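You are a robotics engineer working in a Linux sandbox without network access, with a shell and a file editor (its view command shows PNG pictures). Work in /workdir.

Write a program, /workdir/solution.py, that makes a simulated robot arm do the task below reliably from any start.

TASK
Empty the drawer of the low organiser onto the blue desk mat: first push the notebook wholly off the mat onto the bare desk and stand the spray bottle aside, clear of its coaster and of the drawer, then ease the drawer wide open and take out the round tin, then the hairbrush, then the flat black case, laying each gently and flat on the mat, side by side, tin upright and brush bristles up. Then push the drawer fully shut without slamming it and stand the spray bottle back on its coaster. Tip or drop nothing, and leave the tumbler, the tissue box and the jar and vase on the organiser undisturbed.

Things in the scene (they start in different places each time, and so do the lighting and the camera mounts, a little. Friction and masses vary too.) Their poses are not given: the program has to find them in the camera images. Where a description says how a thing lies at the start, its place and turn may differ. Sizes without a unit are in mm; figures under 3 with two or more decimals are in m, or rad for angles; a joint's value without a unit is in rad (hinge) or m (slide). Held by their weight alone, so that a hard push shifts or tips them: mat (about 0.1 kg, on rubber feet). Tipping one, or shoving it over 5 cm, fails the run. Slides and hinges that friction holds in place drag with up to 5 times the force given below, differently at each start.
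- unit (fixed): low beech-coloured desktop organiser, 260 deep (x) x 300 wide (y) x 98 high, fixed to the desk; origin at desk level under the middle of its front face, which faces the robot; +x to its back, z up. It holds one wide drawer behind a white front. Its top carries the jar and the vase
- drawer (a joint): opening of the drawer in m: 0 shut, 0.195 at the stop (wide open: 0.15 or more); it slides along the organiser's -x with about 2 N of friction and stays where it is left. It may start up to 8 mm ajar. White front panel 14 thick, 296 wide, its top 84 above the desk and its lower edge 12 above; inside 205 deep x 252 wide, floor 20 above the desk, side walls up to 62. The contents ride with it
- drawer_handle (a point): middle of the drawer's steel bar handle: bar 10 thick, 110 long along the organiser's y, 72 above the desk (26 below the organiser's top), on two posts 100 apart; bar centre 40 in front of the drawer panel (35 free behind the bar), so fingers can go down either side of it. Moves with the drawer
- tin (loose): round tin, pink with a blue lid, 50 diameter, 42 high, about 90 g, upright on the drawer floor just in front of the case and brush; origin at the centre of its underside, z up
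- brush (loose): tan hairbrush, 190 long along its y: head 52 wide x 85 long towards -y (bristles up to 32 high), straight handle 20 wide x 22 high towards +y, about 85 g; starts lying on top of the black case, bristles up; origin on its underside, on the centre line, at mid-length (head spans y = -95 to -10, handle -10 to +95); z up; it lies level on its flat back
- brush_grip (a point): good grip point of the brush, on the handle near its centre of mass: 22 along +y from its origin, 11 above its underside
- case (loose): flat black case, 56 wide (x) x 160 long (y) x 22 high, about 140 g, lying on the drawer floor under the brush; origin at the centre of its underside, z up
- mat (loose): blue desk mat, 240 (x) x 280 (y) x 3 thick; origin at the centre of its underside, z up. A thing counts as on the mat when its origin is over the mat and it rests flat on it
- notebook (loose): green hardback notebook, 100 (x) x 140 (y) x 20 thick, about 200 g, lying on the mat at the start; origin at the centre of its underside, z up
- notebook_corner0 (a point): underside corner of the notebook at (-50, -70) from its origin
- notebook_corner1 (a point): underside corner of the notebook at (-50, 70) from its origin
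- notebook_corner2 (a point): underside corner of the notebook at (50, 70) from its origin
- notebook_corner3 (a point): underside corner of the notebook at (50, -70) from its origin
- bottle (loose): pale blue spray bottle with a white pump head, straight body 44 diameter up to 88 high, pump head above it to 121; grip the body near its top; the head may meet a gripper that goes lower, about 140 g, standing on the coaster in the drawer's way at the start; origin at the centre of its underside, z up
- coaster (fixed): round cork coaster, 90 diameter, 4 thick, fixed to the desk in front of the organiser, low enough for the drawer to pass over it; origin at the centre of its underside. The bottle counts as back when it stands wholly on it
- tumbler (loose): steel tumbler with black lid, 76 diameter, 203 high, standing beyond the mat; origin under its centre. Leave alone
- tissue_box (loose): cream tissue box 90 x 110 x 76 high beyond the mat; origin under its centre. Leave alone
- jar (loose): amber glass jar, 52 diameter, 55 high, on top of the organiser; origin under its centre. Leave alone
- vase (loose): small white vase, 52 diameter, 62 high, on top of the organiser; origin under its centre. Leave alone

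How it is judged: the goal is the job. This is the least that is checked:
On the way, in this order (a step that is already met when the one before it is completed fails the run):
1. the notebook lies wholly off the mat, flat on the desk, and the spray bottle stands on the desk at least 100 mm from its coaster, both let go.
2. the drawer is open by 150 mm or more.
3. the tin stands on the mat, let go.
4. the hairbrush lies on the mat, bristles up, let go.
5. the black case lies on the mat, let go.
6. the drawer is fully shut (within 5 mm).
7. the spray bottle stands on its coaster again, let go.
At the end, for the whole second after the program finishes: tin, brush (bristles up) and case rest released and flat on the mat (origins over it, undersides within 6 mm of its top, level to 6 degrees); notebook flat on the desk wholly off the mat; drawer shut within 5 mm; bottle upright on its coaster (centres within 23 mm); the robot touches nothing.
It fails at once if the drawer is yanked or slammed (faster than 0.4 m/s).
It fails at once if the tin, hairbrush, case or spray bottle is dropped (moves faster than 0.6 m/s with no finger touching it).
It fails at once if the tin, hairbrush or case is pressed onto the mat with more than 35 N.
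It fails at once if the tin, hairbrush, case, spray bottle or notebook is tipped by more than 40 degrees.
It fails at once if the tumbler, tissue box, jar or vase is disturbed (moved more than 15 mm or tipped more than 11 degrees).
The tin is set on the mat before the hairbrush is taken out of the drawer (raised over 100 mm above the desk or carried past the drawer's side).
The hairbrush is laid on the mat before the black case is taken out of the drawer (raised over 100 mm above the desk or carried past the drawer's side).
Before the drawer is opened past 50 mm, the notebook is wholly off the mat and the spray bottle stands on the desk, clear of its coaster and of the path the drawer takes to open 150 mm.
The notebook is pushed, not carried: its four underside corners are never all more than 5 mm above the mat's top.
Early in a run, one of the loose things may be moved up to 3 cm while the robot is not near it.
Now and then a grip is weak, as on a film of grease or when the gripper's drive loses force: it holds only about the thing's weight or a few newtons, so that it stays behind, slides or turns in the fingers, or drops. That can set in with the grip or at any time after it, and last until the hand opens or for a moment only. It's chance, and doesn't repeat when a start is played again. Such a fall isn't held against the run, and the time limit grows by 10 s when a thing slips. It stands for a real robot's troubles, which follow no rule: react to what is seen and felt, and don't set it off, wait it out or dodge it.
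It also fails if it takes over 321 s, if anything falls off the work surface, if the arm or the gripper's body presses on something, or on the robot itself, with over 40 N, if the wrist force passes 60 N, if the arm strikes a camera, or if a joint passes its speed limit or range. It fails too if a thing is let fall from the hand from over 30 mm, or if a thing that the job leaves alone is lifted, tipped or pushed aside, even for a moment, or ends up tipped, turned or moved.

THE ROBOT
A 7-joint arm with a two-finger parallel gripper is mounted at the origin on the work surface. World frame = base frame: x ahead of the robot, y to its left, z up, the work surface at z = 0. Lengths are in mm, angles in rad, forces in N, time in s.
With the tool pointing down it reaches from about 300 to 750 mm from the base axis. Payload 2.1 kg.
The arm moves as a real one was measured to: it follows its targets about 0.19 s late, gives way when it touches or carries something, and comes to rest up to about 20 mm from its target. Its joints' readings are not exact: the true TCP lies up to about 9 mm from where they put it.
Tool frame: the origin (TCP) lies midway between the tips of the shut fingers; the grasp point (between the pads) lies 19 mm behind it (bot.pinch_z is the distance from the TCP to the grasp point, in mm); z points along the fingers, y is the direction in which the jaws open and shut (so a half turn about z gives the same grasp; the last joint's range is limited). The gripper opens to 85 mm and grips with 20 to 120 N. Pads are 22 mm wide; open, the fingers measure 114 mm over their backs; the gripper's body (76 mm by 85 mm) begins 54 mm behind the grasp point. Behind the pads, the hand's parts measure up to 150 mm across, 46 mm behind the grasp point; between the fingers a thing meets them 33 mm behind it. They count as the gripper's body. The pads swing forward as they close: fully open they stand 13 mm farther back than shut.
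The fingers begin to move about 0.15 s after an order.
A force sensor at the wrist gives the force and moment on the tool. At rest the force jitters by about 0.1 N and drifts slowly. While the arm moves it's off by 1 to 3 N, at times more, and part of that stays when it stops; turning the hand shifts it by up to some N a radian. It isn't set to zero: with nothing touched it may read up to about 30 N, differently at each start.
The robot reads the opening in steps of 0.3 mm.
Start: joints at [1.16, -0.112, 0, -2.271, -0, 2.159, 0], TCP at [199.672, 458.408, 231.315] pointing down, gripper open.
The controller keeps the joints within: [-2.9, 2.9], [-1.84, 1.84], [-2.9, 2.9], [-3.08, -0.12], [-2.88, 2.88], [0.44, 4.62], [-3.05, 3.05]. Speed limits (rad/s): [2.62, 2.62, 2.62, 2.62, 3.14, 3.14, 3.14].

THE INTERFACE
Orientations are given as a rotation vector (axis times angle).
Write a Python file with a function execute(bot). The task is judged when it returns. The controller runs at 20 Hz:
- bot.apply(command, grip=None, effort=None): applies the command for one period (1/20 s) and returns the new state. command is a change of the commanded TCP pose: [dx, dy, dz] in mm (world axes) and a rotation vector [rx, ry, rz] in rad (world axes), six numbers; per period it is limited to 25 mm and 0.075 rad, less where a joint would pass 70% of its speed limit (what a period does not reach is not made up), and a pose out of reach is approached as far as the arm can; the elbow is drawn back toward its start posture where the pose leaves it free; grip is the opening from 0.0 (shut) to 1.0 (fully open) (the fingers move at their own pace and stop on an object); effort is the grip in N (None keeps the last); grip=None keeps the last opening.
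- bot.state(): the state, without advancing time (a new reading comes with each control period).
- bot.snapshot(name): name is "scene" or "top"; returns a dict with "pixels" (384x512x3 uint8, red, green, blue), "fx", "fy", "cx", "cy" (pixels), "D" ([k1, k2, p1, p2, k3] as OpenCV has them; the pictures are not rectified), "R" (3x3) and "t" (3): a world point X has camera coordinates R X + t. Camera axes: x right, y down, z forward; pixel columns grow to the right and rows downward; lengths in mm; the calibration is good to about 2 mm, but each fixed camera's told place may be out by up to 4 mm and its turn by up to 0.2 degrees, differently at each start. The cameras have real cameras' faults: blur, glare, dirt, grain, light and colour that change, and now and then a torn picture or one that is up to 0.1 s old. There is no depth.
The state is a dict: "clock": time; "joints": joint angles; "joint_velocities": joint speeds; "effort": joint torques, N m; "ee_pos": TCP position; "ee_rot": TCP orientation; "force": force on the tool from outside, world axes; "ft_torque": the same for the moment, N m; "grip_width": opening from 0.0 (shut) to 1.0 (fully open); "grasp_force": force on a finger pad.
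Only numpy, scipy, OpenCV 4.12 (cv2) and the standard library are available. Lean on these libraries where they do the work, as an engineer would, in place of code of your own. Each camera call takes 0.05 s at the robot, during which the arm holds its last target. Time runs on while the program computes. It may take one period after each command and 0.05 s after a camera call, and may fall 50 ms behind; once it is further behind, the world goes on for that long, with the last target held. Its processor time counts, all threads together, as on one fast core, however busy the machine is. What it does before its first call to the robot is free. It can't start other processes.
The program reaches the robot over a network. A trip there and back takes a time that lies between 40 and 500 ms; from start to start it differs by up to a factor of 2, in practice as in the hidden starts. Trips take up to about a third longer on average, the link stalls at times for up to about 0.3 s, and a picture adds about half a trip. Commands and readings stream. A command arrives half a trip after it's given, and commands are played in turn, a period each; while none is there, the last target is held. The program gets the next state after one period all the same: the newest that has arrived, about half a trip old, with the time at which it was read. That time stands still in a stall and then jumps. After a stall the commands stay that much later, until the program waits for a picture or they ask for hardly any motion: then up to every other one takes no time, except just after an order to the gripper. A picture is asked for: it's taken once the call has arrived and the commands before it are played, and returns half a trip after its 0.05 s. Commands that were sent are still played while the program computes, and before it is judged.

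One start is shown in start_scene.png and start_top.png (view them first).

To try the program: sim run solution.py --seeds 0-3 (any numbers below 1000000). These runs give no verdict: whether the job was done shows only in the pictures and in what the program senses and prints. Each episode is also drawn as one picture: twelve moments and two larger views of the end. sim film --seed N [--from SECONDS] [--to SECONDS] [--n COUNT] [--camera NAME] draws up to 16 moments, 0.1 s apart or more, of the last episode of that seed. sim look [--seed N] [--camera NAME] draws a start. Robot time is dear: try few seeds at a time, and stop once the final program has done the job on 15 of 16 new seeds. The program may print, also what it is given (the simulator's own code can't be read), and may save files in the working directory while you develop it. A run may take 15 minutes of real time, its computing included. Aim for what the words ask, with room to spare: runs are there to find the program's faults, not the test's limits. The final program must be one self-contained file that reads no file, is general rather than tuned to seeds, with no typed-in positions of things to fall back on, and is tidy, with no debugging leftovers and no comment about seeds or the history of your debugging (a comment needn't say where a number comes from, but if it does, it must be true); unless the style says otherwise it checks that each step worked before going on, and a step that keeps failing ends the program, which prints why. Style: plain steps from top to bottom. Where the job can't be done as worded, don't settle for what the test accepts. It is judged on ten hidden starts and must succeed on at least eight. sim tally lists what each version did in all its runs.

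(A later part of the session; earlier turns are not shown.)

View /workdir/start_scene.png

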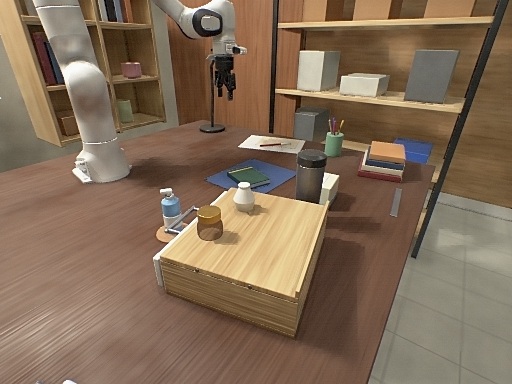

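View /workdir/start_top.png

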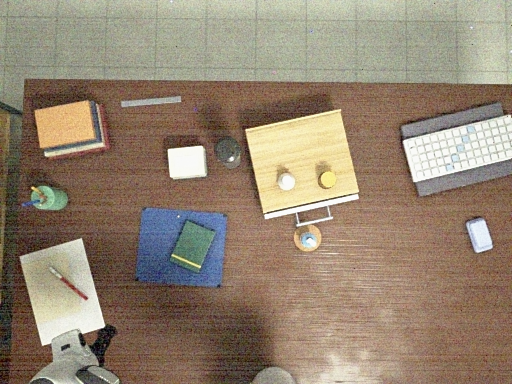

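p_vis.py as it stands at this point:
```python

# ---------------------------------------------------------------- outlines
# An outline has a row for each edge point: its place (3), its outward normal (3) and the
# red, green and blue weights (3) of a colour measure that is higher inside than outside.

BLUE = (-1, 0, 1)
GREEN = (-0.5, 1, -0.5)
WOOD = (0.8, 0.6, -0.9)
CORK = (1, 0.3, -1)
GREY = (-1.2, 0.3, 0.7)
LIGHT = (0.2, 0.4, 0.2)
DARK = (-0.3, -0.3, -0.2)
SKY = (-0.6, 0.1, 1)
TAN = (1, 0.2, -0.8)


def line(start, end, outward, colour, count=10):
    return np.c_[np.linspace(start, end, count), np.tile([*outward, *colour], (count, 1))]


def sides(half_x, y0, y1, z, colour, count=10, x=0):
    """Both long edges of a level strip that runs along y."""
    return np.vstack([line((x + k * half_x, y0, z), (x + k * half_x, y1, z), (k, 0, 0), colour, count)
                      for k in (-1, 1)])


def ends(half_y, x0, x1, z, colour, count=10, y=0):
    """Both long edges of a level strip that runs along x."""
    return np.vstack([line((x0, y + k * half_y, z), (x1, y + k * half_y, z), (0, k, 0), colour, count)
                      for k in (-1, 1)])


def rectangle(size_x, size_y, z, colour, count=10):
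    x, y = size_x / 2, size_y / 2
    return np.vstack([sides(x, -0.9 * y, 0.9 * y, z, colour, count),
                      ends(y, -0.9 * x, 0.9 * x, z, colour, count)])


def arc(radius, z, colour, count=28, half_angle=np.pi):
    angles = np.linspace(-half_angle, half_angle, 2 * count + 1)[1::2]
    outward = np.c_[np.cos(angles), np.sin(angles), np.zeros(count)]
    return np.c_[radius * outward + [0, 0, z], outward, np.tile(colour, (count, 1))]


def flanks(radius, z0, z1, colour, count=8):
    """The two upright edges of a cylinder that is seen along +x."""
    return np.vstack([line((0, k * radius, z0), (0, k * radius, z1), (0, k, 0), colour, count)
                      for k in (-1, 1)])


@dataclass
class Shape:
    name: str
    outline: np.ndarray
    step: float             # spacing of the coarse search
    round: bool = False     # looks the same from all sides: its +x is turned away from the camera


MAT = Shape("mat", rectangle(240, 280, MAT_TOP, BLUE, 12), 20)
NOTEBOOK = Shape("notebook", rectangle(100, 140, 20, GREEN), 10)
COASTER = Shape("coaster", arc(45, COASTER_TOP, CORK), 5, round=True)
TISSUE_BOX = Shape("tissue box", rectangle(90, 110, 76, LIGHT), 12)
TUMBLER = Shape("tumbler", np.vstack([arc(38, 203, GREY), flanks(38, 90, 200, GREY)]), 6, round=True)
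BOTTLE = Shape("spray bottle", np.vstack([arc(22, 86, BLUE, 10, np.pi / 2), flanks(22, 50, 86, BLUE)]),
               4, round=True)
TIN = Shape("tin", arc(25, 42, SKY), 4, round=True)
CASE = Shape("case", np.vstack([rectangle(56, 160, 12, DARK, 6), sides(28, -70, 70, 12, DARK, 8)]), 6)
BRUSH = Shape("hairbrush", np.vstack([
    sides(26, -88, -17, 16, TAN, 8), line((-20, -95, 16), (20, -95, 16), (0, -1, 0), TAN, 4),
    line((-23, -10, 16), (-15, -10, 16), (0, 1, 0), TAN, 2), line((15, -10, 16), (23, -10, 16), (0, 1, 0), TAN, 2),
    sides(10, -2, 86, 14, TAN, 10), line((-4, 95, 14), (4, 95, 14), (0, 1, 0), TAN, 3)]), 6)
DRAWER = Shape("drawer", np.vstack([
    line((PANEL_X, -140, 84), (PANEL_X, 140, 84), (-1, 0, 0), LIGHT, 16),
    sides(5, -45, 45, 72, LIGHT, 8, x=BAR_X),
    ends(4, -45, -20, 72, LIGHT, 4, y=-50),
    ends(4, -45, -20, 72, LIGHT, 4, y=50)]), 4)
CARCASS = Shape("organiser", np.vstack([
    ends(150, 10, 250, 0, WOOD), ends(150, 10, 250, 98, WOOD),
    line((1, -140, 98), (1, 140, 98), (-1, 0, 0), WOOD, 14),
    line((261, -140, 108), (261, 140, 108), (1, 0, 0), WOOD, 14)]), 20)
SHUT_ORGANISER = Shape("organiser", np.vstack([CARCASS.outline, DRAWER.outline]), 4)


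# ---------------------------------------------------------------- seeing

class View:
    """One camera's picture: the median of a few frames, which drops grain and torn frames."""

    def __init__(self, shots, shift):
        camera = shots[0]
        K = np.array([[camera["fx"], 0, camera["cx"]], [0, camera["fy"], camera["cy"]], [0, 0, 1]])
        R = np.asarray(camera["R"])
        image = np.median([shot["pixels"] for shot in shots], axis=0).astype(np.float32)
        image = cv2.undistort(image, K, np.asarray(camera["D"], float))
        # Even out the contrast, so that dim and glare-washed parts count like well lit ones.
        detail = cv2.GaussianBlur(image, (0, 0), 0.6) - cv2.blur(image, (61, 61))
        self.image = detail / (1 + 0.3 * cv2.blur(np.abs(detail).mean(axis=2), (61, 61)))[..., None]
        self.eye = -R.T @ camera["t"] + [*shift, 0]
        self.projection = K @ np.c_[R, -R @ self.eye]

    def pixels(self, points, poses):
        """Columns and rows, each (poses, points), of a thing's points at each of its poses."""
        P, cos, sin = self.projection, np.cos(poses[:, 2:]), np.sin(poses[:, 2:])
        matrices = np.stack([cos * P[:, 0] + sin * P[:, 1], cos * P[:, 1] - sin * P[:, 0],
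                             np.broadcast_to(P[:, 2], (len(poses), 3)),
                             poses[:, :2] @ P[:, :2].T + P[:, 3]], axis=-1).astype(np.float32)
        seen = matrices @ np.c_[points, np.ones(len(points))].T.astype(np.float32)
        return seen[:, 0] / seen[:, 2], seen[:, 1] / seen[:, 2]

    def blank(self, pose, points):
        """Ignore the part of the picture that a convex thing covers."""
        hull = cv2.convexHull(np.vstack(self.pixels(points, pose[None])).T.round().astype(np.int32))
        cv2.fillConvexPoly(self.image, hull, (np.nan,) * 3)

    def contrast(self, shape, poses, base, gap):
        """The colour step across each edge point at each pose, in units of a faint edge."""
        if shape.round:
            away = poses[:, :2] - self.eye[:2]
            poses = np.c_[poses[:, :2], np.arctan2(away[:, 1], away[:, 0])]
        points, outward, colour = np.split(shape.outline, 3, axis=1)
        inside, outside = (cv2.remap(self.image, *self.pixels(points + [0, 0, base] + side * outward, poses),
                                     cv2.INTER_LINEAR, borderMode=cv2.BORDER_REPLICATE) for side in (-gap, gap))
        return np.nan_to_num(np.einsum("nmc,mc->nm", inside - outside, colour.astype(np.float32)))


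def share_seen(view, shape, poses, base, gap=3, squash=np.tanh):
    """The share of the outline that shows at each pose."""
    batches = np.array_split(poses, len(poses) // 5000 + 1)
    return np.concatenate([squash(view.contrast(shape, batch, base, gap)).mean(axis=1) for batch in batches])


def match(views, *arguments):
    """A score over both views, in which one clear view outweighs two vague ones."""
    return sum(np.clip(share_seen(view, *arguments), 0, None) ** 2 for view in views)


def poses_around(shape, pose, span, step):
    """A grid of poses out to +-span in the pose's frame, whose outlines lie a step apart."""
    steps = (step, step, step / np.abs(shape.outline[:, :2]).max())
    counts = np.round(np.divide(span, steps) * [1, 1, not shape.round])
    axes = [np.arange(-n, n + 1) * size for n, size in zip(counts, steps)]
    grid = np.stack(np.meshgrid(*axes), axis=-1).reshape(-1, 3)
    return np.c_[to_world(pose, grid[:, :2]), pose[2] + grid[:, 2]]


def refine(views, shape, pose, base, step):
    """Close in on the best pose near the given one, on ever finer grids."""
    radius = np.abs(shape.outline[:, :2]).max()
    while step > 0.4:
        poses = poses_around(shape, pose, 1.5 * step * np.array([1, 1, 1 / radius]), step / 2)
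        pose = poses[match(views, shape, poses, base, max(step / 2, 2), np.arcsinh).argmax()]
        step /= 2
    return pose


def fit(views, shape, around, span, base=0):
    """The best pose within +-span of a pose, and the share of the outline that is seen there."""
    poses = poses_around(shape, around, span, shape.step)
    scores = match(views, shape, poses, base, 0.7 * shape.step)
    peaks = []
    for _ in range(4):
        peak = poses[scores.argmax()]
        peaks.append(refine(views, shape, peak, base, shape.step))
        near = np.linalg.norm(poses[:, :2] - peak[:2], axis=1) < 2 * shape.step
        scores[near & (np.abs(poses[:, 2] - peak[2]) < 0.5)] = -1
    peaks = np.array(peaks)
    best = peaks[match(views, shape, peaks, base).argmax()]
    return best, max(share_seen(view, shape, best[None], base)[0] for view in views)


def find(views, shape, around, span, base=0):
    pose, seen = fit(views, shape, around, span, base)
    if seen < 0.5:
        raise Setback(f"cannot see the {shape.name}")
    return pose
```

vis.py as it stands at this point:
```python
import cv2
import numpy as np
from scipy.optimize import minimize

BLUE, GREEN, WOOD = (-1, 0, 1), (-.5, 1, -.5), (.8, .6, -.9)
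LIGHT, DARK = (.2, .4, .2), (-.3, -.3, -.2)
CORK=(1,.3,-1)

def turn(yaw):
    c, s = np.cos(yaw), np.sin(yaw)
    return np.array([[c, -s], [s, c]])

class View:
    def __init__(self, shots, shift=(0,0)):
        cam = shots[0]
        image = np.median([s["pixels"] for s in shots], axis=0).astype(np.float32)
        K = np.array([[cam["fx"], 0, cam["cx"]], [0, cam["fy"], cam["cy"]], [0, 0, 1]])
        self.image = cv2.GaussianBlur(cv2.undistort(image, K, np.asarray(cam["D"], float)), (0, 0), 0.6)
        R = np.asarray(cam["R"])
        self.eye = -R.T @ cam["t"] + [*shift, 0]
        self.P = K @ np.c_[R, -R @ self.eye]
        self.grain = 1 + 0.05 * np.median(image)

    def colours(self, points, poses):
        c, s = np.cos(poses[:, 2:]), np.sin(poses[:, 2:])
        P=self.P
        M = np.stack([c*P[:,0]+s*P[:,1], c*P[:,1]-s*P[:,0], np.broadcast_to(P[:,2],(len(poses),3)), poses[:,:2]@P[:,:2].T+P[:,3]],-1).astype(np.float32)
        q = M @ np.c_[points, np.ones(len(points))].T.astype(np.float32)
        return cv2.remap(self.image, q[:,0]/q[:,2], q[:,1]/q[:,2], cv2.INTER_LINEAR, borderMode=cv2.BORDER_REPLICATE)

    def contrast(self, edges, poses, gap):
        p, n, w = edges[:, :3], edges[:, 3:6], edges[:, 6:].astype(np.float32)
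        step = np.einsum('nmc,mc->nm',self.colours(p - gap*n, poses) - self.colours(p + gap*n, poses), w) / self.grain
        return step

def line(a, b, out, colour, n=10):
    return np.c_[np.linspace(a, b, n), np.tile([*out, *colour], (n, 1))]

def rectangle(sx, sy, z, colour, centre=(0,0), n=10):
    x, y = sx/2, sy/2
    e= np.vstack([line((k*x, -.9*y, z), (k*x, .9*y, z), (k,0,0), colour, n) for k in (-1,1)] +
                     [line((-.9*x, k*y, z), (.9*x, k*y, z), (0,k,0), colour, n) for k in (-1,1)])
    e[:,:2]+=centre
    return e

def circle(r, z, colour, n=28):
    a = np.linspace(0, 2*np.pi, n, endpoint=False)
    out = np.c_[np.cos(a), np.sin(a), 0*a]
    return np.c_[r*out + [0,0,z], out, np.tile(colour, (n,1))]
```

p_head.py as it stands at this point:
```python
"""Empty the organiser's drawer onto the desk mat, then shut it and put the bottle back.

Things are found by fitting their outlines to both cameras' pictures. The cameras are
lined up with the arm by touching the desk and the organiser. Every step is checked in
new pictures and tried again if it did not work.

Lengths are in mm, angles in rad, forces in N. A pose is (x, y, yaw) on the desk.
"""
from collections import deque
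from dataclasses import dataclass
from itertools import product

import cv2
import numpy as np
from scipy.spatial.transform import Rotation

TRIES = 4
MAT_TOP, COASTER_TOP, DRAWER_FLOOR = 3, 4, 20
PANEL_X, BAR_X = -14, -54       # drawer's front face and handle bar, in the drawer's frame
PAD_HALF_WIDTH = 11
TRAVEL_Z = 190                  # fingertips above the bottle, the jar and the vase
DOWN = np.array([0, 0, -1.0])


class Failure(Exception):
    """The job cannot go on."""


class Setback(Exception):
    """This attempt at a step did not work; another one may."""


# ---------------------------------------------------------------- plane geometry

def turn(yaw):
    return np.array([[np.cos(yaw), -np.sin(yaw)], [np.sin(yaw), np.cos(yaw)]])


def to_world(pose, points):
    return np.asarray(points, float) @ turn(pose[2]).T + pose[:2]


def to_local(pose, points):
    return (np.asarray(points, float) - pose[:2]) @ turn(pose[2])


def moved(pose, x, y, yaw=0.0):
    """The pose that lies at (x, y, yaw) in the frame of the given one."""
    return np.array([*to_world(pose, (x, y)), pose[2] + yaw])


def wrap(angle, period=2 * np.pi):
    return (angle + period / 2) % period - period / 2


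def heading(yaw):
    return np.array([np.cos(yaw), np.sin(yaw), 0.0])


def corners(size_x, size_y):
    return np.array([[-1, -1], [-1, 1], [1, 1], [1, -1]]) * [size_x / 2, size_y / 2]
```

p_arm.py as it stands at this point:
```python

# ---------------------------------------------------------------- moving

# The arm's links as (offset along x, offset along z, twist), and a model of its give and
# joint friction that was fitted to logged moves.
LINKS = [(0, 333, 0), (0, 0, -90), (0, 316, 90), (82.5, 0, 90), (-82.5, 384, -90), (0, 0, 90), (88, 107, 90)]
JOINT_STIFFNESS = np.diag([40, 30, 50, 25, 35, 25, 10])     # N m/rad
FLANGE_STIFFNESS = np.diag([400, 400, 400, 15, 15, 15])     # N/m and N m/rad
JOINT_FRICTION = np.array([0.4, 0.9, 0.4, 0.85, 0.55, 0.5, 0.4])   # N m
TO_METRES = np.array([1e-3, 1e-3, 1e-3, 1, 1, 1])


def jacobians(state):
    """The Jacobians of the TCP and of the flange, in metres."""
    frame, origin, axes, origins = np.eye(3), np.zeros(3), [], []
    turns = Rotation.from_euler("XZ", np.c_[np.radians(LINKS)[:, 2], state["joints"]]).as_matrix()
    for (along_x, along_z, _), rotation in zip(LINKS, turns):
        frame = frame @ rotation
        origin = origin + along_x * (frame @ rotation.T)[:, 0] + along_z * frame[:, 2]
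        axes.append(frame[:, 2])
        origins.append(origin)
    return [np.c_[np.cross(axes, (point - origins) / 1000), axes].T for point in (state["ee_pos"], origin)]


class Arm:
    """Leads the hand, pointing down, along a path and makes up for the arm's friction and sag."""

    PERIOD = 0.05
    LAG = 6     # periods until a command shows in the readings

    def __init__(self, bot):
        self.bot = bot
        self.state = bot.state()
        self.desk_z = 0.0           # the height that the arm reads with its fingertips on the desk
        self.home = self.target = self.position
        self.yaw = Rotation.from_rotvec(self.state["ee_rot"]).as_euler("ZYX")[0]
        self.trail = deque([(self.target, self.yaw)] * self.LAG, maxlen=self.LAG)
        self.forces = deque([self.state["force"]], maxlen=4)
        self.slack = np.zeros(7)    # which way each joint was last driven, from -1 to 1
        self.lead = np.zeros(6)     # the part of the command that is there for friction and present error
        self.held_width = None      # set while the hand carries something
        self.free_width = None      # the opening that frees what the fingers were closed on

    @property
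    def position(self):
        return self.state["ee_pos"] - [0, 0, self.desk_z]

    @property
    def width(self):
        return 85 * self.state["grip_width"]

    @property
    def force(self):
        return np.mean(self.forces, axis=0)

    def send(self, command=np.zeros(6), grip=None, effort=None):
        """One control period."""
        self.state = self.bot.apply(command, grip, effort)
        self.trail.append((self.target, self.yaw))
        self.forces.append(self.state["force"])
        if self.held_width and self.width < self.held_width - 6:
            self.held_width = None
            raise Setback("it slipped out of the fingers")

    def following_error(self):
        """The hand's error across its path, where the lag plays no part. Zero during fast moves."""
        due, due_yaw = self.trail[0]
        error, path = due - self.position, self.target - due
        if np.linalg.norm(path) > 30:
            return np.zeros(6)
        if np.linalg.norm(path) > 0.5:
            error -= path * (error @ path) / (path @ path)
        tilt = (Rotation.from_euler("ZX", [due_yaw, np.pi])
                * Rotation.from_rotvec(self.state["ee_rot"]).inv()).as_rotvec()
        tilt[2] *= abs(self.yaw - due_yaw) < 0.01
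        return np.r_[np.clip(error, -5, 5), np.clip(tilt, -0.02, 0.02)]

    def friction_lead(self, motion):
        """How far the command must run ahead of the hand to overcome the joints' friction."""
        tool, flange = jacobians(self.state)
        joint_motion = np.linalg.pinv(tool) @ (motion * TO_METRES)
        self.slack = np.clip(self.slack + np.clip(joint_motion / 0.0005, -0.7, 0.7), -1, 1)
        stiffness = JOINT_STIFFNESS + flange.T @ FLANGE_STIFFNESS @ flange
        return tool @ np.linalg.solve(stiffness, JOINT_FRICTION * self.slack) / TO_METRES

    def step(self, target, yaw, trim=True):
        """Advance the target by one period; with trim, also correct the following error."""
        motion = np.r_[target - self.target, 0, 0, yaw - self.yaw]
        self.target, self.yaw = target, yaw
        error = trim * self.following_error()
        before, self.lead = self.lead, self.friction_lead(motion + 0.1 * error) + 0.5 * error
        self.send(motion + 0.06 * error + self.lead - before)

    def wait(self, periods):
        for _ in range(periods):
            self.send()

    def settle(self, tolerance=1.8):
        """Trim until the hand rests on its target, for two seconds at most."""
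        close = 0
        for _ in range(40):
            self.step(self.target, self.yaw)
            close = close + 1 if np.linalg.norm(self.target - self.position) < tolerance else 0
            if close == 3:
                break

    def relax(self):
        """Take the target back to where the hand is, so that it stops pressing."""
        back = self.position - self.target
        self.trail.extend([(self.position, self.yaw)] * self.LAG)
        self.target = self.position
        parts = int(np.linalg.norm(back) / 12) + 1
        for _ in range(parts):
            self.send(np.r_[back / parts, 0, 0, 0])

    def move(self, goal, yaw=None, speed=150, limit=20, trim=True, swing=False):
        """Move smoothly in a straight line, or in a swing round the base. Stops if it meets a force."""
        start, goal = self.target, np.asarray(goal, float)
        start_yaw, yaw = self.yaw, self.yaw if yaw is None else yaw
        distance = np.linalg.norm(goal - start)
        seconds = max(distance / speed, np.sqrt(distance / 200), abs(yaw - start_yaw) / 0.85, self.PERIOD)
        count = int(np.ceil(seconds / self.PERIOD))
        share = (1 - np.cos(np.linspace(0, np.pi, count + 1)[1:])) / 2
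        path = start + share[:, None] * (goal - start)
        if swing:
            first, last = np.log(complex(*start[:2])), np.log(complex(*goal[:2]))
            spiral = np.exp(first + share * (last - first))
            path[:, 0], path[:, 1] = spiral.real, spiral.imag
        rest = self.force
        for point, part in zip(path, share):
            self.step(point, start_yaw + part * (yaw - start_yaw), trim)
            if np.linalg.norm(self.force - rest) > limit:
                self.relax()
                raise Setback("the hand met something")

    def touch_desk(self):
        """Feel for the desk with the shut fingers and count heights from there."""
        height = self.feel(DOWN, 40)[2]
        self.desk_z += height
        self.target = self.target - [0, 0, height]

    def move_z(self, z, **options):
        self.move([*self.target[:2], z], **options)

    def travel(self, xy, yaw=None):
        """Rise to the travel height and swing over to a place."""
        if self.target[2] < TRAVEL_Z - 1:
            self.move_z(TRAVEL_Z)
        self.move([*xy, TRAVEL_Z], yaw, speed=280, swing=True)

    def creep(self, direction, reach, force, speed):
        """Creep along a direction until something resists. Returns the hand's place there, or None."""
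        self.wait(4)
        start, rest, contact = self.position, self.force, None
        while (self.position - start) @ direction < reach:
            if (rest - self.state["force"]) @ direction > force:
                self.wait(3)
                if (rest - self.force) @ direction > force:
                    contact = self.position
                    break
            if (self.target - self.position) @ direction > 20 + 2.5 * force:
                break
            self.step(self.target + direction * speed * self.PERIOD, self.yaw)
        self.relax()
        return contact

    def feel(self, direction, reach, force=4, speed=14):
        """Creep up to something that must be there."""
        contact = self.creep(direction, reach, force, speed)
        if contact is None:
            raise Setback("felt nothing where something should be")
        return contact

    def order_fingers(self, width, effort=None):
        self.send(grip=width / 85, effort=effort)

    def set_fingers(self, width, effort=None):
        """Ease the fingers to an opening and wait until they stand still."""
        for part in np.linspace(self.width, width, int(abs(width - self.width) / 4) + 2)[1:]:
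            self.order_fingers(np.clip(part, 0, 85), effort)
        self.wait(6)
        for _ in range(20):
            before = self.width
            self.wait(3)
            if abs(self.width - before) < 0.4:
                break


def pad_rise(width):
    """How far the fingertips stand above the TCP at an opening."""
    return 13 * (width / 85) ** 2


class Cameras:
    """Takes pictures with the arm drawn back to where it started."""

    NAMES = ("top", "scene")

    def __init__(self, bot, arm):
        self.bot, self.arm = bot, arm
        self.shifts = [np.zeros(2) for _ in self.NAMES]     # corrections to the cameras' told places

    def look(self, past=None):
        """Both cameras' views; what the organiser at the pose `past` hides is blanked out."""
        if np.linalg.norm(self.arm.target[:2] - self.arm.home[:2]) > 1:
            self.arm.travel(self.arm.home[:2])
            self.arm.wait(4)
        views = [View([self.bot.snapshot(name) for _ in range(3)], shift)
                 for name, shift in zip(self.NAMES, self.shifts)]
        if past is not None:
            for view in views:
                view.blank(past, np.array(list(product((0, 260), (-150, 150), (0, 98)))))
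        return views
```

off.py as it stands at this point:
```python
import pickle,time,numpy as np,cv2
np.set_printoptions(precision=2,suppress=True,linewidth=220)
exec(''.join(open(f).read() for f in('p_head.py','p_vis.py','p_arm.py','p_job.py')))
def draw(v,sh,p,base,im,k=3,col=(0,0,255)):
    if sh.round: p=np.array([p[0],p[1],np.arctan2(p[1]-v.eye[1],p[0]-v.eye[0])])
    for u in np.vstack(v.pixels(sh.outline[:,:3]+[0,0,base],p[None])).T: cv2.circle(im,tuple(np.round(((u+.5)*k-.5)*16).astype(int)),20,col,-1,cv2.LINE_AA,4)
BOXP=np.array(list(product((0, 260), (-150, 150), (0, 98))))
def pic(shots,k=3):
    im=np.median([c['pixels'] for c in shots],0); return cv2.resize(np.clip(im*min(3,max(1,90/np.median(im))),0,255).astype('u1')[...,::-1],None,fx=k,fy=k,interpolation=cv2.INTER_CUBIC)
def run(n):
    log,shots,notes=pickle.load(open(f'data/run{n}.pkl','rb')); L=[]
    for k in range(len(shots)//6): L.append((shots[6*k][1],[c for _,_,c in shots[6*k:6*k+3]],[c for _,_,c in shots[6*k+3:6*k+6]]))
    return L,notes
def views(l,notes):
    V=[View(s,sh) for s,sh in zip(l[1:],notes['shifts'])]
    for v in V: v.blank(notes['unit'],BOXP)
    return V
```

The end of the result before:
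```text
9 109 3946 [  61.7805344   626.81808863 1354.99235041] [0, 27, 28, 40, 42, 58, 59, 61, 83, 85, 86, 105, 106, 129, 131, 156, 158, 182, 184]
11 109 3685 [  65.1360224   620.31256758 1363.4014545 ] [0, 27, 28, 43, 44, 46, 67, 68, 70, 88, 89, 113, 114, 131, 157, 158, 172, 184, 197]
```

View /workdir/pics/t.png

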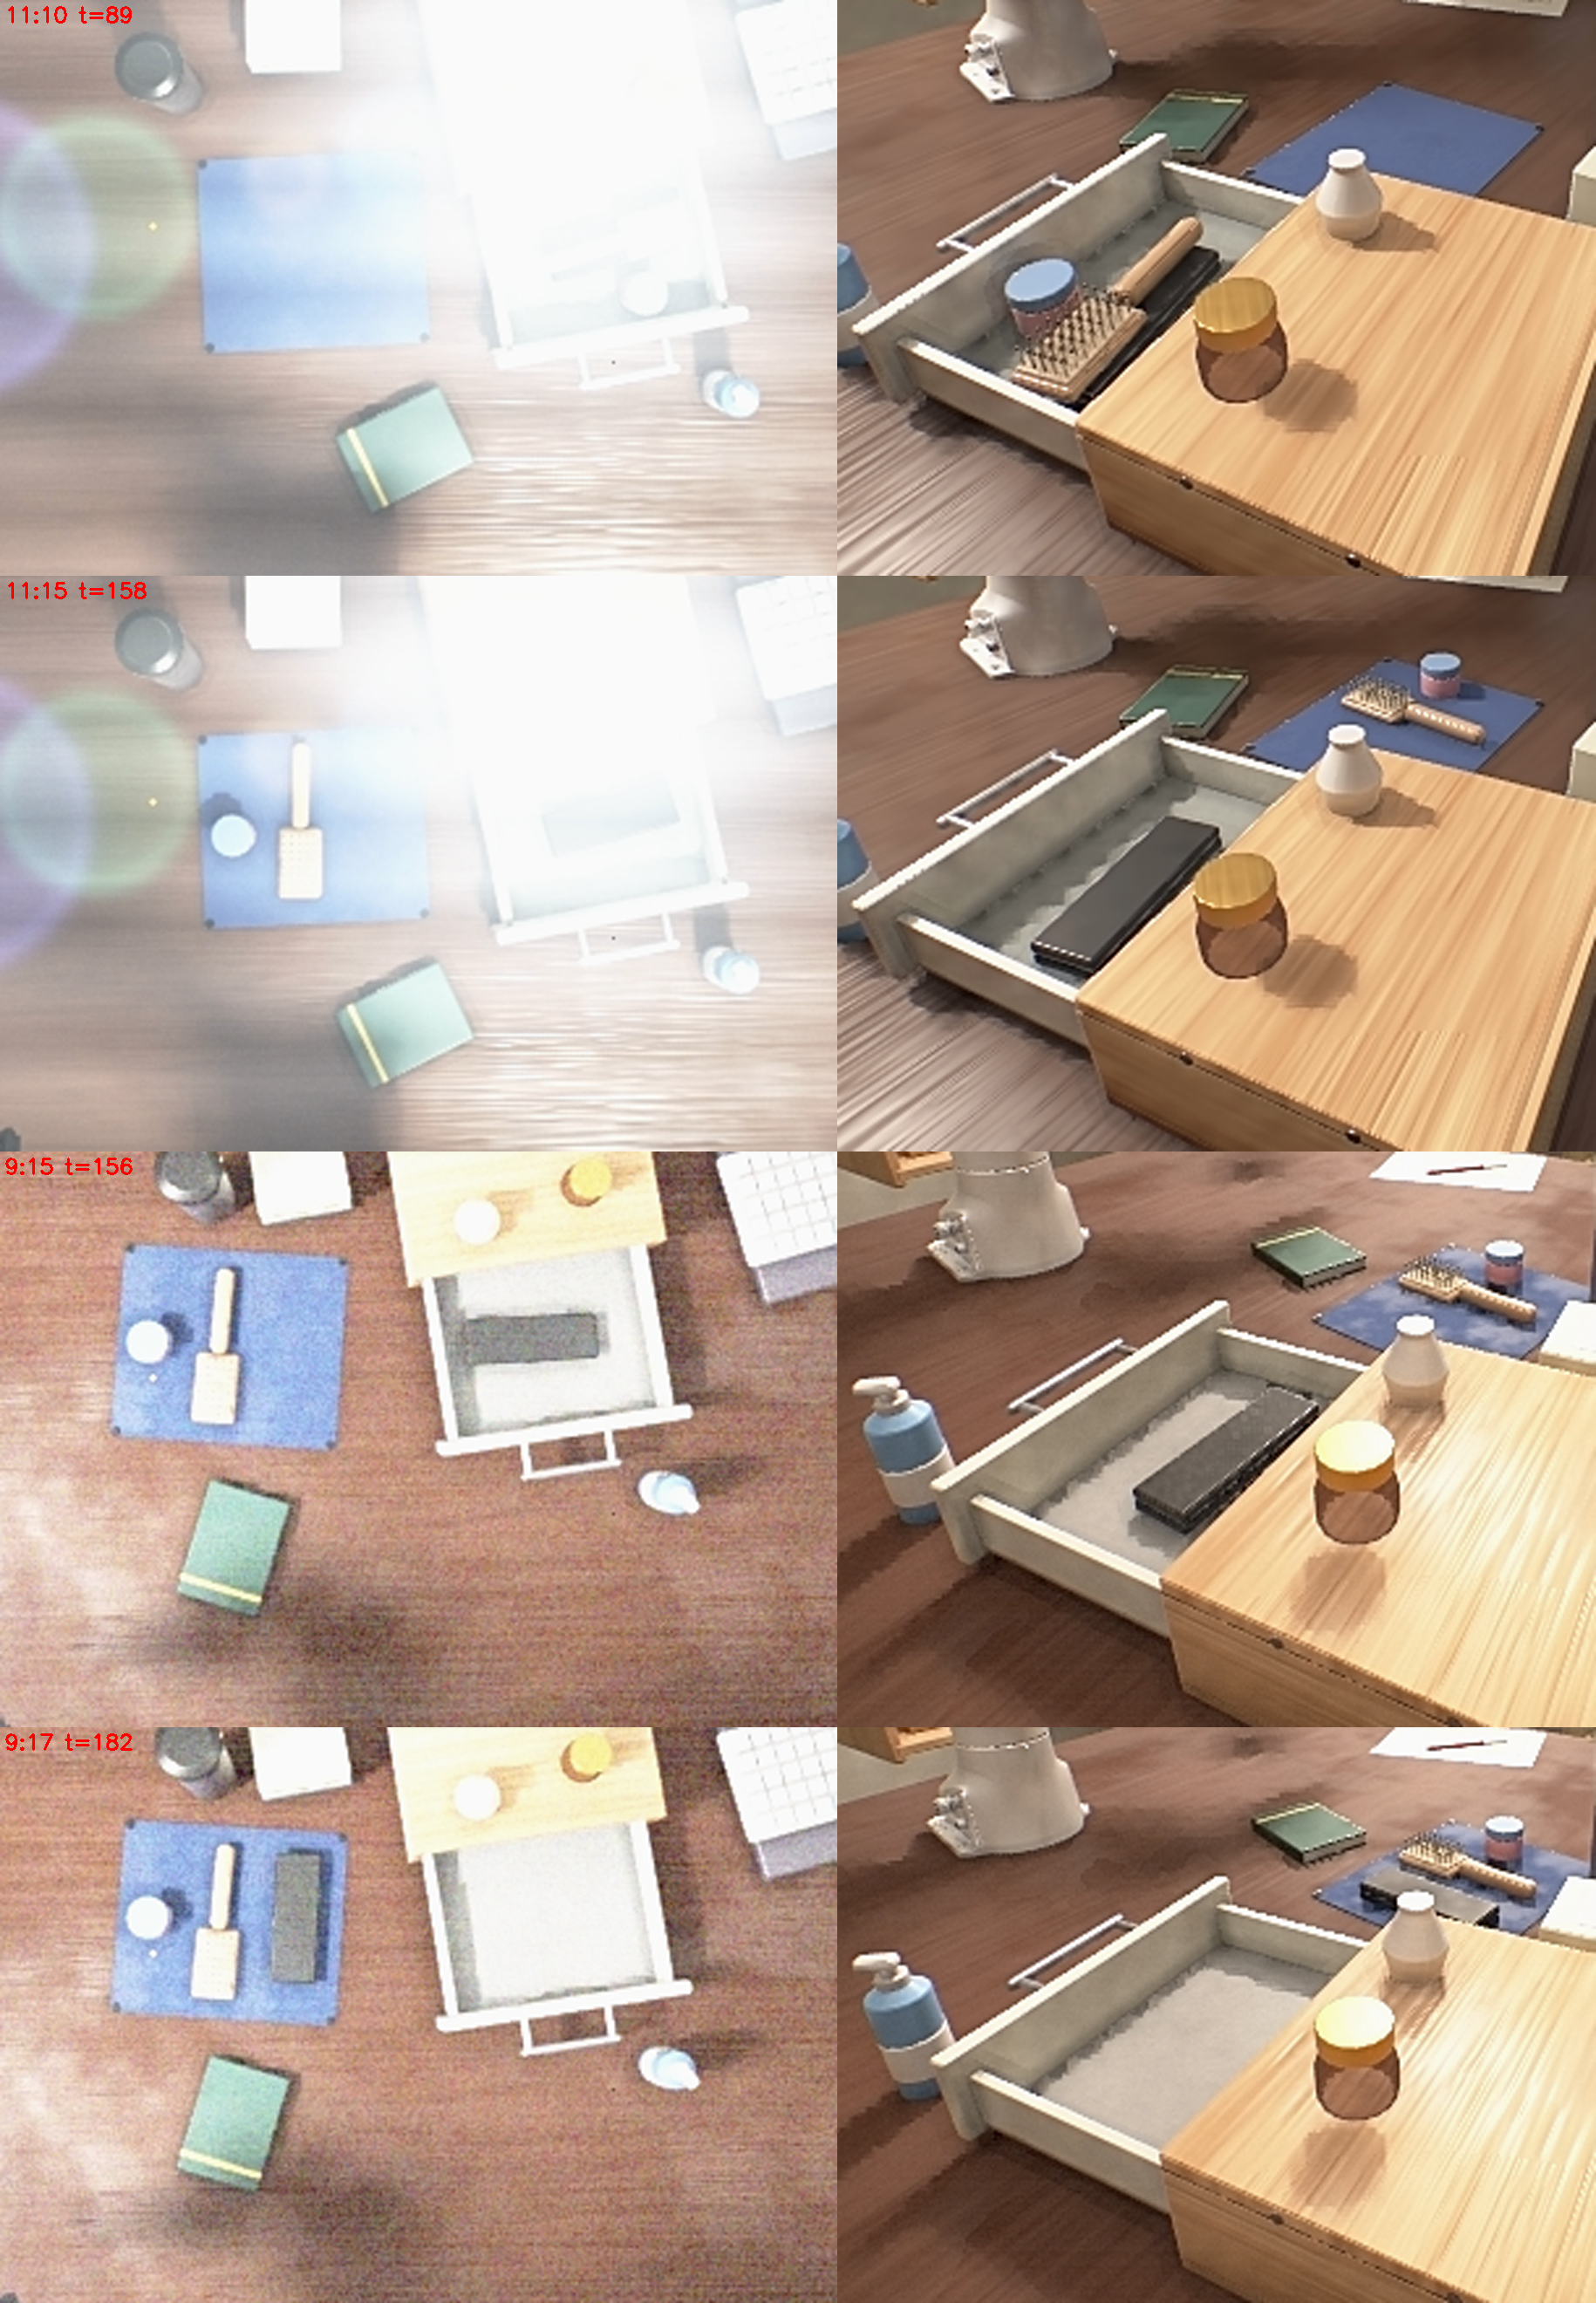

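```bash
cd /workdir; cat > p_vis.py <<'E'

# ---------------------------------------------------------------- outlines
# An outline has a row for each edge point: its place (3), its outward normal (3), and the
# weights (4) on red, green, blue and colourfulness of a measure that is higher inside than outside.

BLUE = (-1, 0, 1, 0)
SKY = (-0.6, 0.1, 1, 0)
GREEN = (-0.5, 1, -0.5, 0)
WOOD = (0.8, 0.6, -0.9, 0)
CORK = (1, 0.3, -1, 0)
TAN = (1, 0.2, -0.8, 0)
GREY = (-1.2, 0.3, 0.7, 0)
LIGHT = (0.2, 0.4, 0.2, 0)
BLACK = (-0.25, -0.25, -0.25, -1)


def line(start, end, outward, colour, count=10):
    return np.c_[np.linspace(start, end, count), np.tile([*outward, *colour], (count, 1))]


def sides(half_x, y0, y1, z, colour, count=10, x=0):
    """Both long edges of a level strip that runs along y."""
    return np.vstack([line((x + k * half_x, y0, z), (x + k * half_x, y1, z), (k, 0, 0), colour, count)
                      for k in (-1, 1)])


def ends(half_y, x0, x1, z, colour, count=10, y=0):
    """Both long edges of a level strip that runs along x."""
    return np.vstack([line((x0, y + k * half_y, z), (x1, y + k * half_y, z), (0, k, 0), colour, count)
                      for k in (-1, 1)])


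def rectangle(size_x, size_y, z, colour, count=10):
    x, y = size_x / 2, size_y / 2
    return np.vstack([sides(x, -0.9 * y, 0.9 * y, z, colour, count),
                      ends(y, -0.9 * x, 0.9 * x, z, colour, count)])


def arc(radius, z, colour, count=28, half_angle=np.pi):
    angles = np.linspace(-half_angle, half_angle, 2 * count + 1)[1::2]
    outward = np.c_[np.cos(angles), np.sin(angles), np.zeros(count)]
    return np.c_[radius * outward + [0, 0, z], outward, np.tile(colour, (count, 1))]


def flanks(radius, z0, z1, colour, count=8):
    """The two upright edges of a cylinder that is seen along +x."""
    return np.vstack([line((0, k * radius, z0), (0, k * radius, z1), (0, k, 0), colour, count)
                      for k in (-1, 1)])


@dataclass
class Shape:
    name: str
    outline: np.ndarray
    step: float             # spacing of the coarse search
    round: bool = False     # alike from all sides: its +x is turned away from the camera
    skirt: float = 0        # sides as coloured as the top: edges facing the camera show this much lower


MAT = Shape("mat", rectangle(240, 280, MAT_TOP, BLUE, 12), 20)
NOTEBOOK = Shape("notebook", rectangle(100, 140, 20, GREEN), 10)
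COASTER = Shape("coaster", arc(45, COASTER_TOP, CORK), 5, round=True)
TISSUE_BOX = Shape("tissue box", rectangle(90, 110, 76, LIGHT), 12)
TUMBLER = Shape("tumbler", np.vstack([arc(38, 203, GREY), flanks(38, 90, 200, GREY)]), 6, round=True)
BOTTLE = Shape("spray bottle", np.vstack([arc(22, 86, BLUE, 10, np.pi / 2), flanks(22, 50, 86, BLUE)]),
               4, round=True)
TIN = Shape("tin", arc(25, 42, SKY), 4, round=True)
CASE = Shape("case", np.vstack([sides(28, -72, 72, 22, BLACK, 12), ends(80, -22, 22, 22, BLACK, 7)]),
             7, skirt=22)
BRUSH = Shape("hairbrush", np.vstack([
    sides(26, -88, -17, 16, TAN, 8),
    line((-20, -95, 16), (20, -95, 16), (0, -1, 0), TAN, 4),
    line((-23, -10, 16), (-15, -10, 16), (0, 1, 0), TAN, 2),
    line((15, -10, 16), (23, -10, 16), (0, 1, 0), TAN, 2),
    sides(10, -2, 86, 18, TAN),
    line((-4, 95, 18), (4, 95, 18), (0, 1, 0), TAN, 3)]), 7, skirt=13)
DRAWER = Shape("drawer", np.vstack([
    line((PANEL_X, -140, 84), (PANEL_X, 140, 84), (-1, 0, 0), LIGHT, 16),
    sides(5, -45, 45, 72, LIGHT, 8, x=BAR_X),
    ends(4, -45, -20, 72, LIGHT, 4, y=-50),
    ends(4, -45, -20, 72, LIGHT, 4, y=50)]), 4)
CARCASS = Shape("organiser", np.vstack([
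    ends(150, 10, 250, 0, WOOD), ends(150, 10, 250, 98, WOOD),
    line((1, -140, 98), (1, 140, 98), (-1, 0, 0), WOOD, 14),
    line((261, -140, 108), (261, 140, 108), (1, 0, 0), WOOD, 14)]), 20)
SHUT_ORGANISER = Shape("organiser", np.vstack([CARCASS.outline, DRAWER.outline]), 4)


# ---------------------------------------------------------------- seeing

class View:
    """One camera's picture: the median of a few frames, which drops grain and torn frames."""

    def __init__(self, shots, shift):
        camera = shots[0]
        K = np.array([[camera["fx"], 0, camera["cx"]], [0, camera["fy"], camera["cy"]], [0, 0, 1]])
        R = np.asarray(camera["R"])
        self.eye = -R.T @ camera["t"] + [*shift, 0]
        self.projection = (K @ np.c_[R, -R @ self.eye]).astype(np.float32)

        image = np.median([shot["pixels"] for shot in shots], axis=0).astype(np.float32)
        image = cv2.GaussianBlur(cv2.undistort(image, K, np.asarray(camera["D"], float)), (0, 0), 0.6)
        image = np.dstack([image, np.ptp(image, axis=2)])
        # Even out the contrast, so that dim and glare-washed parts count like well lit ones.
        detail = image - cv2.blur(image, (61, 61))
        self.image = detail / (1 + 0.3 * cv2.blur(np.abs(detail[..., 1]), (61, 61)))[..., None]

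    def pixels(self, points, poses, lift=0.0):
        """Columns and rows, each (poses, points), of a thing's points at each of its poses."""
        P, cos, sin = self.projection, np.cos(poses[:, 2:]), np.sin(poses[:, 2:])
        matrices = np.stack([cos * P[:, 0] + sin * P[:, 1], cos * P[:, 1] - sin * P[:, 0],
                             np.broadcast_to(P[:, 2], (len(poses), 3)),
                             poses[:, :2] @ P[:, :2].T + P[:, 3]], axis=-1).astype(np.float32)
        seen = matrices @ np.c_[points, np.ones(len(points))].T.astype(np.float32)
        u, v, w = (seen[:, i] + P[i, 2] * np.float32(lift) for i in range(3))
        return u / w, v / w

    def blank(self, pose, *extents):
        """Ignore the part of the picture that a box covers, given its x, y and z extents."""
        points = np.vstack(self.pixels(np.array(list(product(*extents))), pose[None])).T
        cv2.fillConvexPoly(self.image, cv2.convexHull(points.round().astype(np.int32)), (np.nan,) * 4)

    def contrast(self, shape, poses, base, gap):
        """The colour step across each edge point at each pose, in units of a faint edge."""
        points, outward, colour = np.split(shape.outline, (3, 6), axis=1)
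        away = poses[:, :2] - self.eye[:2]
        bearing = np.arctan2(away[:, 1], away[:, 0])
        if shape.round:
            poses = np.c_[poses[:, :2], bearing]
        if shape.skirt:
            along_sight = heading(bearing - poses[:, 2]).T @ outward.T
            base = base - shape.skirt * (along_sight < 0)
        inside, outside = (cv2.remap(self.image, *self.pixels(points + side * outward, poses, base),
                                     cv2.INTER_LINEAR, borderMode=cv2.BORDER_REPLICATE)
                           for side in (-gap, gap))
        return np.nan_to_num(np.einsum("nmc,mc->nm", inside - outside, colour.astype(np.float32)))


def share_seen(view, shape, poses, base, gap=3, squash=np.tanh):
    """The share of the outline that shows at each pose."""
    return np.concatenate([squash(view.contrast(shape, batch, base, gap)).mean(axis=1)
                           for batch in np.array_split(poses, len(poses) // 2000 + 1)])


def match(views, *arguments):
    """A score over the views, in which one clear view outweighs two vague ones."""
    return sum(np.clip(share_seen(view, *arguments), 0, None) ** 2 for view in views)


def poses_around(shape, pose, span, step):
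    """A grid of poses out to +-span in the pose's frame, whose outlines lie a step apart."""
    steps = (step, step, step / np.abs(shape.outline[:, :2]).max())
    counts = np.round(np.divide(span, steps) * [1, 1, not shape.round])
    axes = [np.arange(-n, n + 1) * size for n, size in zip(counts, steps)]
    grid = np.stack(np.meshgrid(*axes), axis=-1).reshape(-1, 3)
    return np.c_[to_world(pose, grid[:, :2]), pose[2] + grid[:, 2]]


def refine(views, shape, pose, base):
    """Close in on the best pose near the given one, on ever finer grids."""
    radius, step = np.abs(shape.outline[:, :2]).max(), shape.step
    while step > 0.4:
        poses = poses_around(shape, pose, 1.5 * step * np.array([1, 1, 1 / radius]), step / 2)
        pose = poses[match(views, shape, poses, base, max(step / 2, 2), np.arcsinh).argmax()]
        step /= 2
    return pose


def fit(views, shape, around, span, base=0):
    """The best pose within +-span of a pose, and its score: about 1 if one camera sees it whole."""
    poses = poses_around(shape, around, span, shape.step)
    scores = match(views, shape, poses, base, 0.7 * shape.step)
    peaks = []
    for _ in range(4):
        peak = poses[scores.argmax()]
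        peaks.append(refine(views, shape, peak, base))
        near = np.linalg.norm(poses[:, :2] - peak[:2], axis=1) < 2 * shape.step
        scores[near & (np.abs(poses[:, 2] - peak[2]) < 0.5)] = -1
    scores = np.sqrt(match(views, shape, np.array(peaks), base))
    return peaks[scores.argmax()], scores.max()


def find(views, shape, around, span, base=0):
    pose, score = fit(views, shape, around, span, base)
    if score < 0.65: print('   LOW',shape.name,score) #DBG
    if score < SEEN:
        raise Setback(f"cannot see the {shape.name}")
    return pose

E
python3 - <<'E'
s=open('/workdir/p_head.py').read()
s=s.replace("np.sin(yaw), 0.0])","np.sin(yaw), np.zeros_like(yaw)])").replace("TRIES = 4\n","TRIES = 4\nSEEN = 0.5                      # the least score at which a thing counts as seen\n")
open('/workdir/p_head.py','w').write(s)
s=open('/workdir/p_arm.py').read()
s=s.replace("view.blank(past, np.array(list(product((0, 260), (-150, 150), (0, 98)))))","view.blank(past, (0, 260), (-150, 150), (0, 98))")
open('/workdir/p_arm.py','w').write(s)
s=open('/workdir/off.py').read()
s=s.replace("BOXP=np.array(list(product((0, 260), (-150, 150), (0, 98))))","BOXP=((0, 260), (-150, 150), (0, 98))").replace("'],BOXP)","'],*BOXP)")
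open('/workdir/off.py','w').write(s)
E
cat > t5.py <<'E'
from off import *
import sys
def walls(V,u,op=193):
    for v in V:
        v.blank(u,(-op-14,-op),(-148,148),(12,84))
        for y in (-1,1): v.blank(u,(-op,0),(y*126,y*136),(20,62))
for n,ks in {8:(10,12,14,16),9:(12,14,16,17),11:(10,12,13,15)}.items():
    L,no=run(n); u=no['unit']
    for k in ks:
        V=views(L[k],no); mat,_=fit(V,MAT,*IN_REACH); walls(V,u)
        for sh,b in((TIN,20),(BRUSH,42),(CASE,20)):
            t=time.process_time(); p,s=fit(V,sh,moved(u,-105,0),(66,100 if sh.round else 50,np.pi),b); t1=time.process_time()
            middle = to_local(u, mat[:2]) / 2 + (-50, 130); span = np.abs(to_local(u, mat[:2]) - middle) + 130
            q,s2=fit(V,sh,moved(u,*middle,-.8),(*span,1.3),2)
            print(n,k,'%-9s'%sh.name,'in',to_local(u,p[:2]).round(1),'%.2f  %.2f'%(wrap(p[2]-u[2]),s),np.array([share_seen(v,sh,p[None],b)[0] for v in V]),[(refine([v],sh,p,b)-p)[:2].round() for v in V],'| out',to_local(mat,q[:2]).round(1),'%.2f'%s2,'t %.1f %.1f'%(t1-t,time.process_time()-t1))
E
OMP_NUM_THREADS=1 python3 t5.py | sort -s -k3,3
```

```text
8 10 case      in [-84.    0.5] 0.43  0.46 [ 0.46 -0.16] [array([0., 0.]), array([  2., -16.])] | out [-194.8  -35. ] 0.74 t 0.3 1.0
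8 12 case      in [-77.9  23.1] -0.00  0.41 [ 0.41 -0.15] [array([1., 0.]), array([  7., -11.])] | out [-194.   -32.9] 0.78 t 0.3 1.0
8 14 case      in [-80.1  -2.8] -0.09  0.69 [0.61 0.32] [array([-0., -0.]), array([-1., -6.])] | out [-194.4  -34.2] 0.74 t 0.3 1.0
8 16 case      in [-185.    39.2] 0.02  0.43 [0.29 0.31] [array([-0., -0.]), array([ 4., -3.])] | out [  7.  -78.8] 1.14 t 0.3 1.0
9 12 case      in [-84.8  36.4] 3.07  0.55 [ 0.55 -0.25] [array([0., 0.]), array([17.,  8.])] | out [-32.7 167.3] 0.71 t 0.3 0.9
9 14 case      in [-87.    8.1] -0.08  0.56 [ 0.56 -0.08] [array([0., 0.]), array([12., -6.])] | out [-48.3  90.8] 0.80 t 0.2 0.8
9 16 case      in [-86.5   6.3] 3.04  0.99 [0.83 0.54] [array([-0., -2.]), array([1., 1.])] | out [ 8.3 65.8] 0.92 t 0.4 0.8
9 17 case      in [-164.6  -28.2] 1.53  0.28 [0.28 0.  ] [array([0., 0.]), array([ 4., -1.])] | out [ 11.2 -86.8] 1.00 t 0.5 1.2
11 10 case      in [-57.  -18.9] 0.36  0.45 [-0.    0.45] [array([ -4., -11.]), array([0., 0.])] | out [-214.7  -83.8] 0.65 t 0.3 0.8
11 12 case      in [-57.2 -18.5] 0.37  0.45 [-0.01  0.45] [array([-9., -1.]), array([0., 0.])] | out [-148.3   50.1] 0.61 t 0.3 0.8
11 13 case      in [-52.6 -16.8] 0.33  0.43 [0.03 0.43] [array([-12., -14.]), array([0., 0.])] | out [-149.    35.7] 0.61 t 0.3 0.7
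11 15 case      in [-87.6 -22.7] -3.06  0.54 [0.2 0.5] [array([-4.,  2.]), array([ 0., -0.])] | out [-18.5  15.9] 0.87 t 0.3 0.7
8 10 hairbrush in [-89.2  -7.7] -0.13  1.06 [0.99 0.39] [array([-1., -1.]), array([ 2., -9.])] | out [-136.3  -18.1] 0.76 t 0.4 1.4
8 12 hairbrush in [-89.4  -8. ] -0.13  1.10 [0.99 0.47] [array([-0., -1.]), array([ 2., -7.])] | out [-135.9   -8.5] 0.80 t 0.4 1.5
8 14 hairbrush in [-142.1   -5.5] 3.04  0.37 [ 0.37 -0.03] [array([0., 0.]), array([ 11., -11.])] | out [ 0.4 11. ] 1.32 t 0.4 1.4
8 16 hairbrush in [-87.3 -12. ] 3.08  0.37 [0.21 0.31] [array([-2.,  8.]), array([ 2., -8.])] | out [ 0.3 10.8] 1.30 t 0.4 1.5
9 12 hairbrush in [-87.5  14. ] -0.16  1.10 [0.93 0.6 ] [array([-0.,  0.]), array([-1., -5.])] | out [-137.6  -20.5] 0.89 t 0.4 1.3
9 14 hairbrush in [-87.4  14.7] -0.17  1.09 [0.92 0.58] [array([-0., -1.]), array([-1., -8.])] | out [-138.    -6.7] 0.94 t 0.5 1.4
9 16 hairbrush in [-128.4   -3.6] -3.04  0.39 [0.24 0.31] [array([-3., -1.]), array([8., 7.])] | out [-0.8 12.3] 1.30 t 0.4 1.4
9 17 hairbrush in [-115.4  -46.7] 3.02  0.30 [0.02 0.3 ] [array([ 2., -3.]), array([  9., -11.])] | out [-0.8 12.3] 1.29 t 0.4 1.9
11 10 hairbrush in [-92. -27.] 0.12  1.01 [0.65 0.77] [array([-1.,  3.]), array([ 1., -1.])] | out [-137.3  -26.9] 0.81 t 0.4 1.1
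11 12 hairbrush in [-91.3 -24.6] 0.13  1.02 [0.67 0.77] [array([-1.,  1.]), array([ 1., -1.])] | out [-138.7  -24.6] 0.71 t 0.5 1.2
11 13 hairbrush in [-88.3 -20. ] 0.16  0.77 [0.38 0.67] [array([ 0., -1.]), array([ 6., -7.])] | out [-139.1  -34.2] 0.81 t 0.4 1.1
11 15 hairbrush in [-121.4  -10.3] -3.08  0.47 [0.31 0.36] [array([-12.,  -4.]), array([-1.,  2.])] | out [ 8.  13.9] 1.36 t 0.4 1.1
8 10 tin       in [-151.8   38.7] 0.00  1.00 [1. 0.] [array([0., 0.]), array([-11., -11.])] | out [ -90.6 -110.9] 0.84 t 0.0 0.1
8 12 tin       in [-91.5  44. ] 0.00  0.57 [-0.39  0.57] [array([ -7., -10.]), array([0., 0.])] | out [-2.  94.5] 1.34 t 0.0 0.1
8 14 tin       in [-89.8  -7. ] 0.00  0.50 [-0.13  0.5 ] [array([-11., -11.]), array([0., 0.])] | out [-1.8 95.1] 1.32 t 0.0 0.1
8 16 tin       in [-73.2 -29.8] 0.00  0.55 [-0.09  0.55] [array([-10.,  -8.]), array([ 0., -2.])] | out [-2.4 95.1] 1.32 t 0.0 0.1
9 12 tin       in [-150.2   56.2] 0.00  0.82 [0.79 0.21] [array([-0.,  1.]), array([0., 0.])] | out [ -95.6 -118.9] 0.75 t 0.0 0.1
9 14 tin       in [-107.8   20.5] 0.00  0.61 [-0.27  0.61] [array([6., 7.]), array([0., 0.])] | out [-6.7 98.7] 1.00 t 0.0 0.1
9 16 tin       in [-133.    72.5] 0.00  0.44 [ 0.44 -0.04] [array([0., 0.]), array([-10., -13.])] | out [-6.5 98.6] 0.99 t 0.0 0.1
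9 17 tin       in [-154.5   71.8] 0.00  0.44 [ 0.44 -0.02] [array([0., 0.]), array([-10., -13.])] | out [-6.5 98.6] 0.99 t 0.0 0.1
11 10 tin       in [-82.  -65.7] 0.00  0.41 [-0.04  0.41] [array([-0., -7.]), array([0., 0.])] | out [-92.5 110.7] 0.77 t 0.0 0.1
11 12 tin       in [-59.8  62.3] 0.00  0.47 [0.11 0.45] [array([-3.,  1.]), array([0., 0.])] | out [-5.6 95. ] 1.00 t 0.0 0.1
11 13 tin       in [-60.7  62. ] 0.00  0.44 [0.03 0.44] [array([-7., -3.]), array([0., 0.])] | out [-6.1 94.4] 1.00 t 0.0 0.1
11 15 tin       in [-83.5  59. ] 0.00  0.44 [0.07 0.44] [array([-3.,  3.]), array([0., 0.])] | out [-5.4 94.9] 1.09 t 0.0 0.1
```

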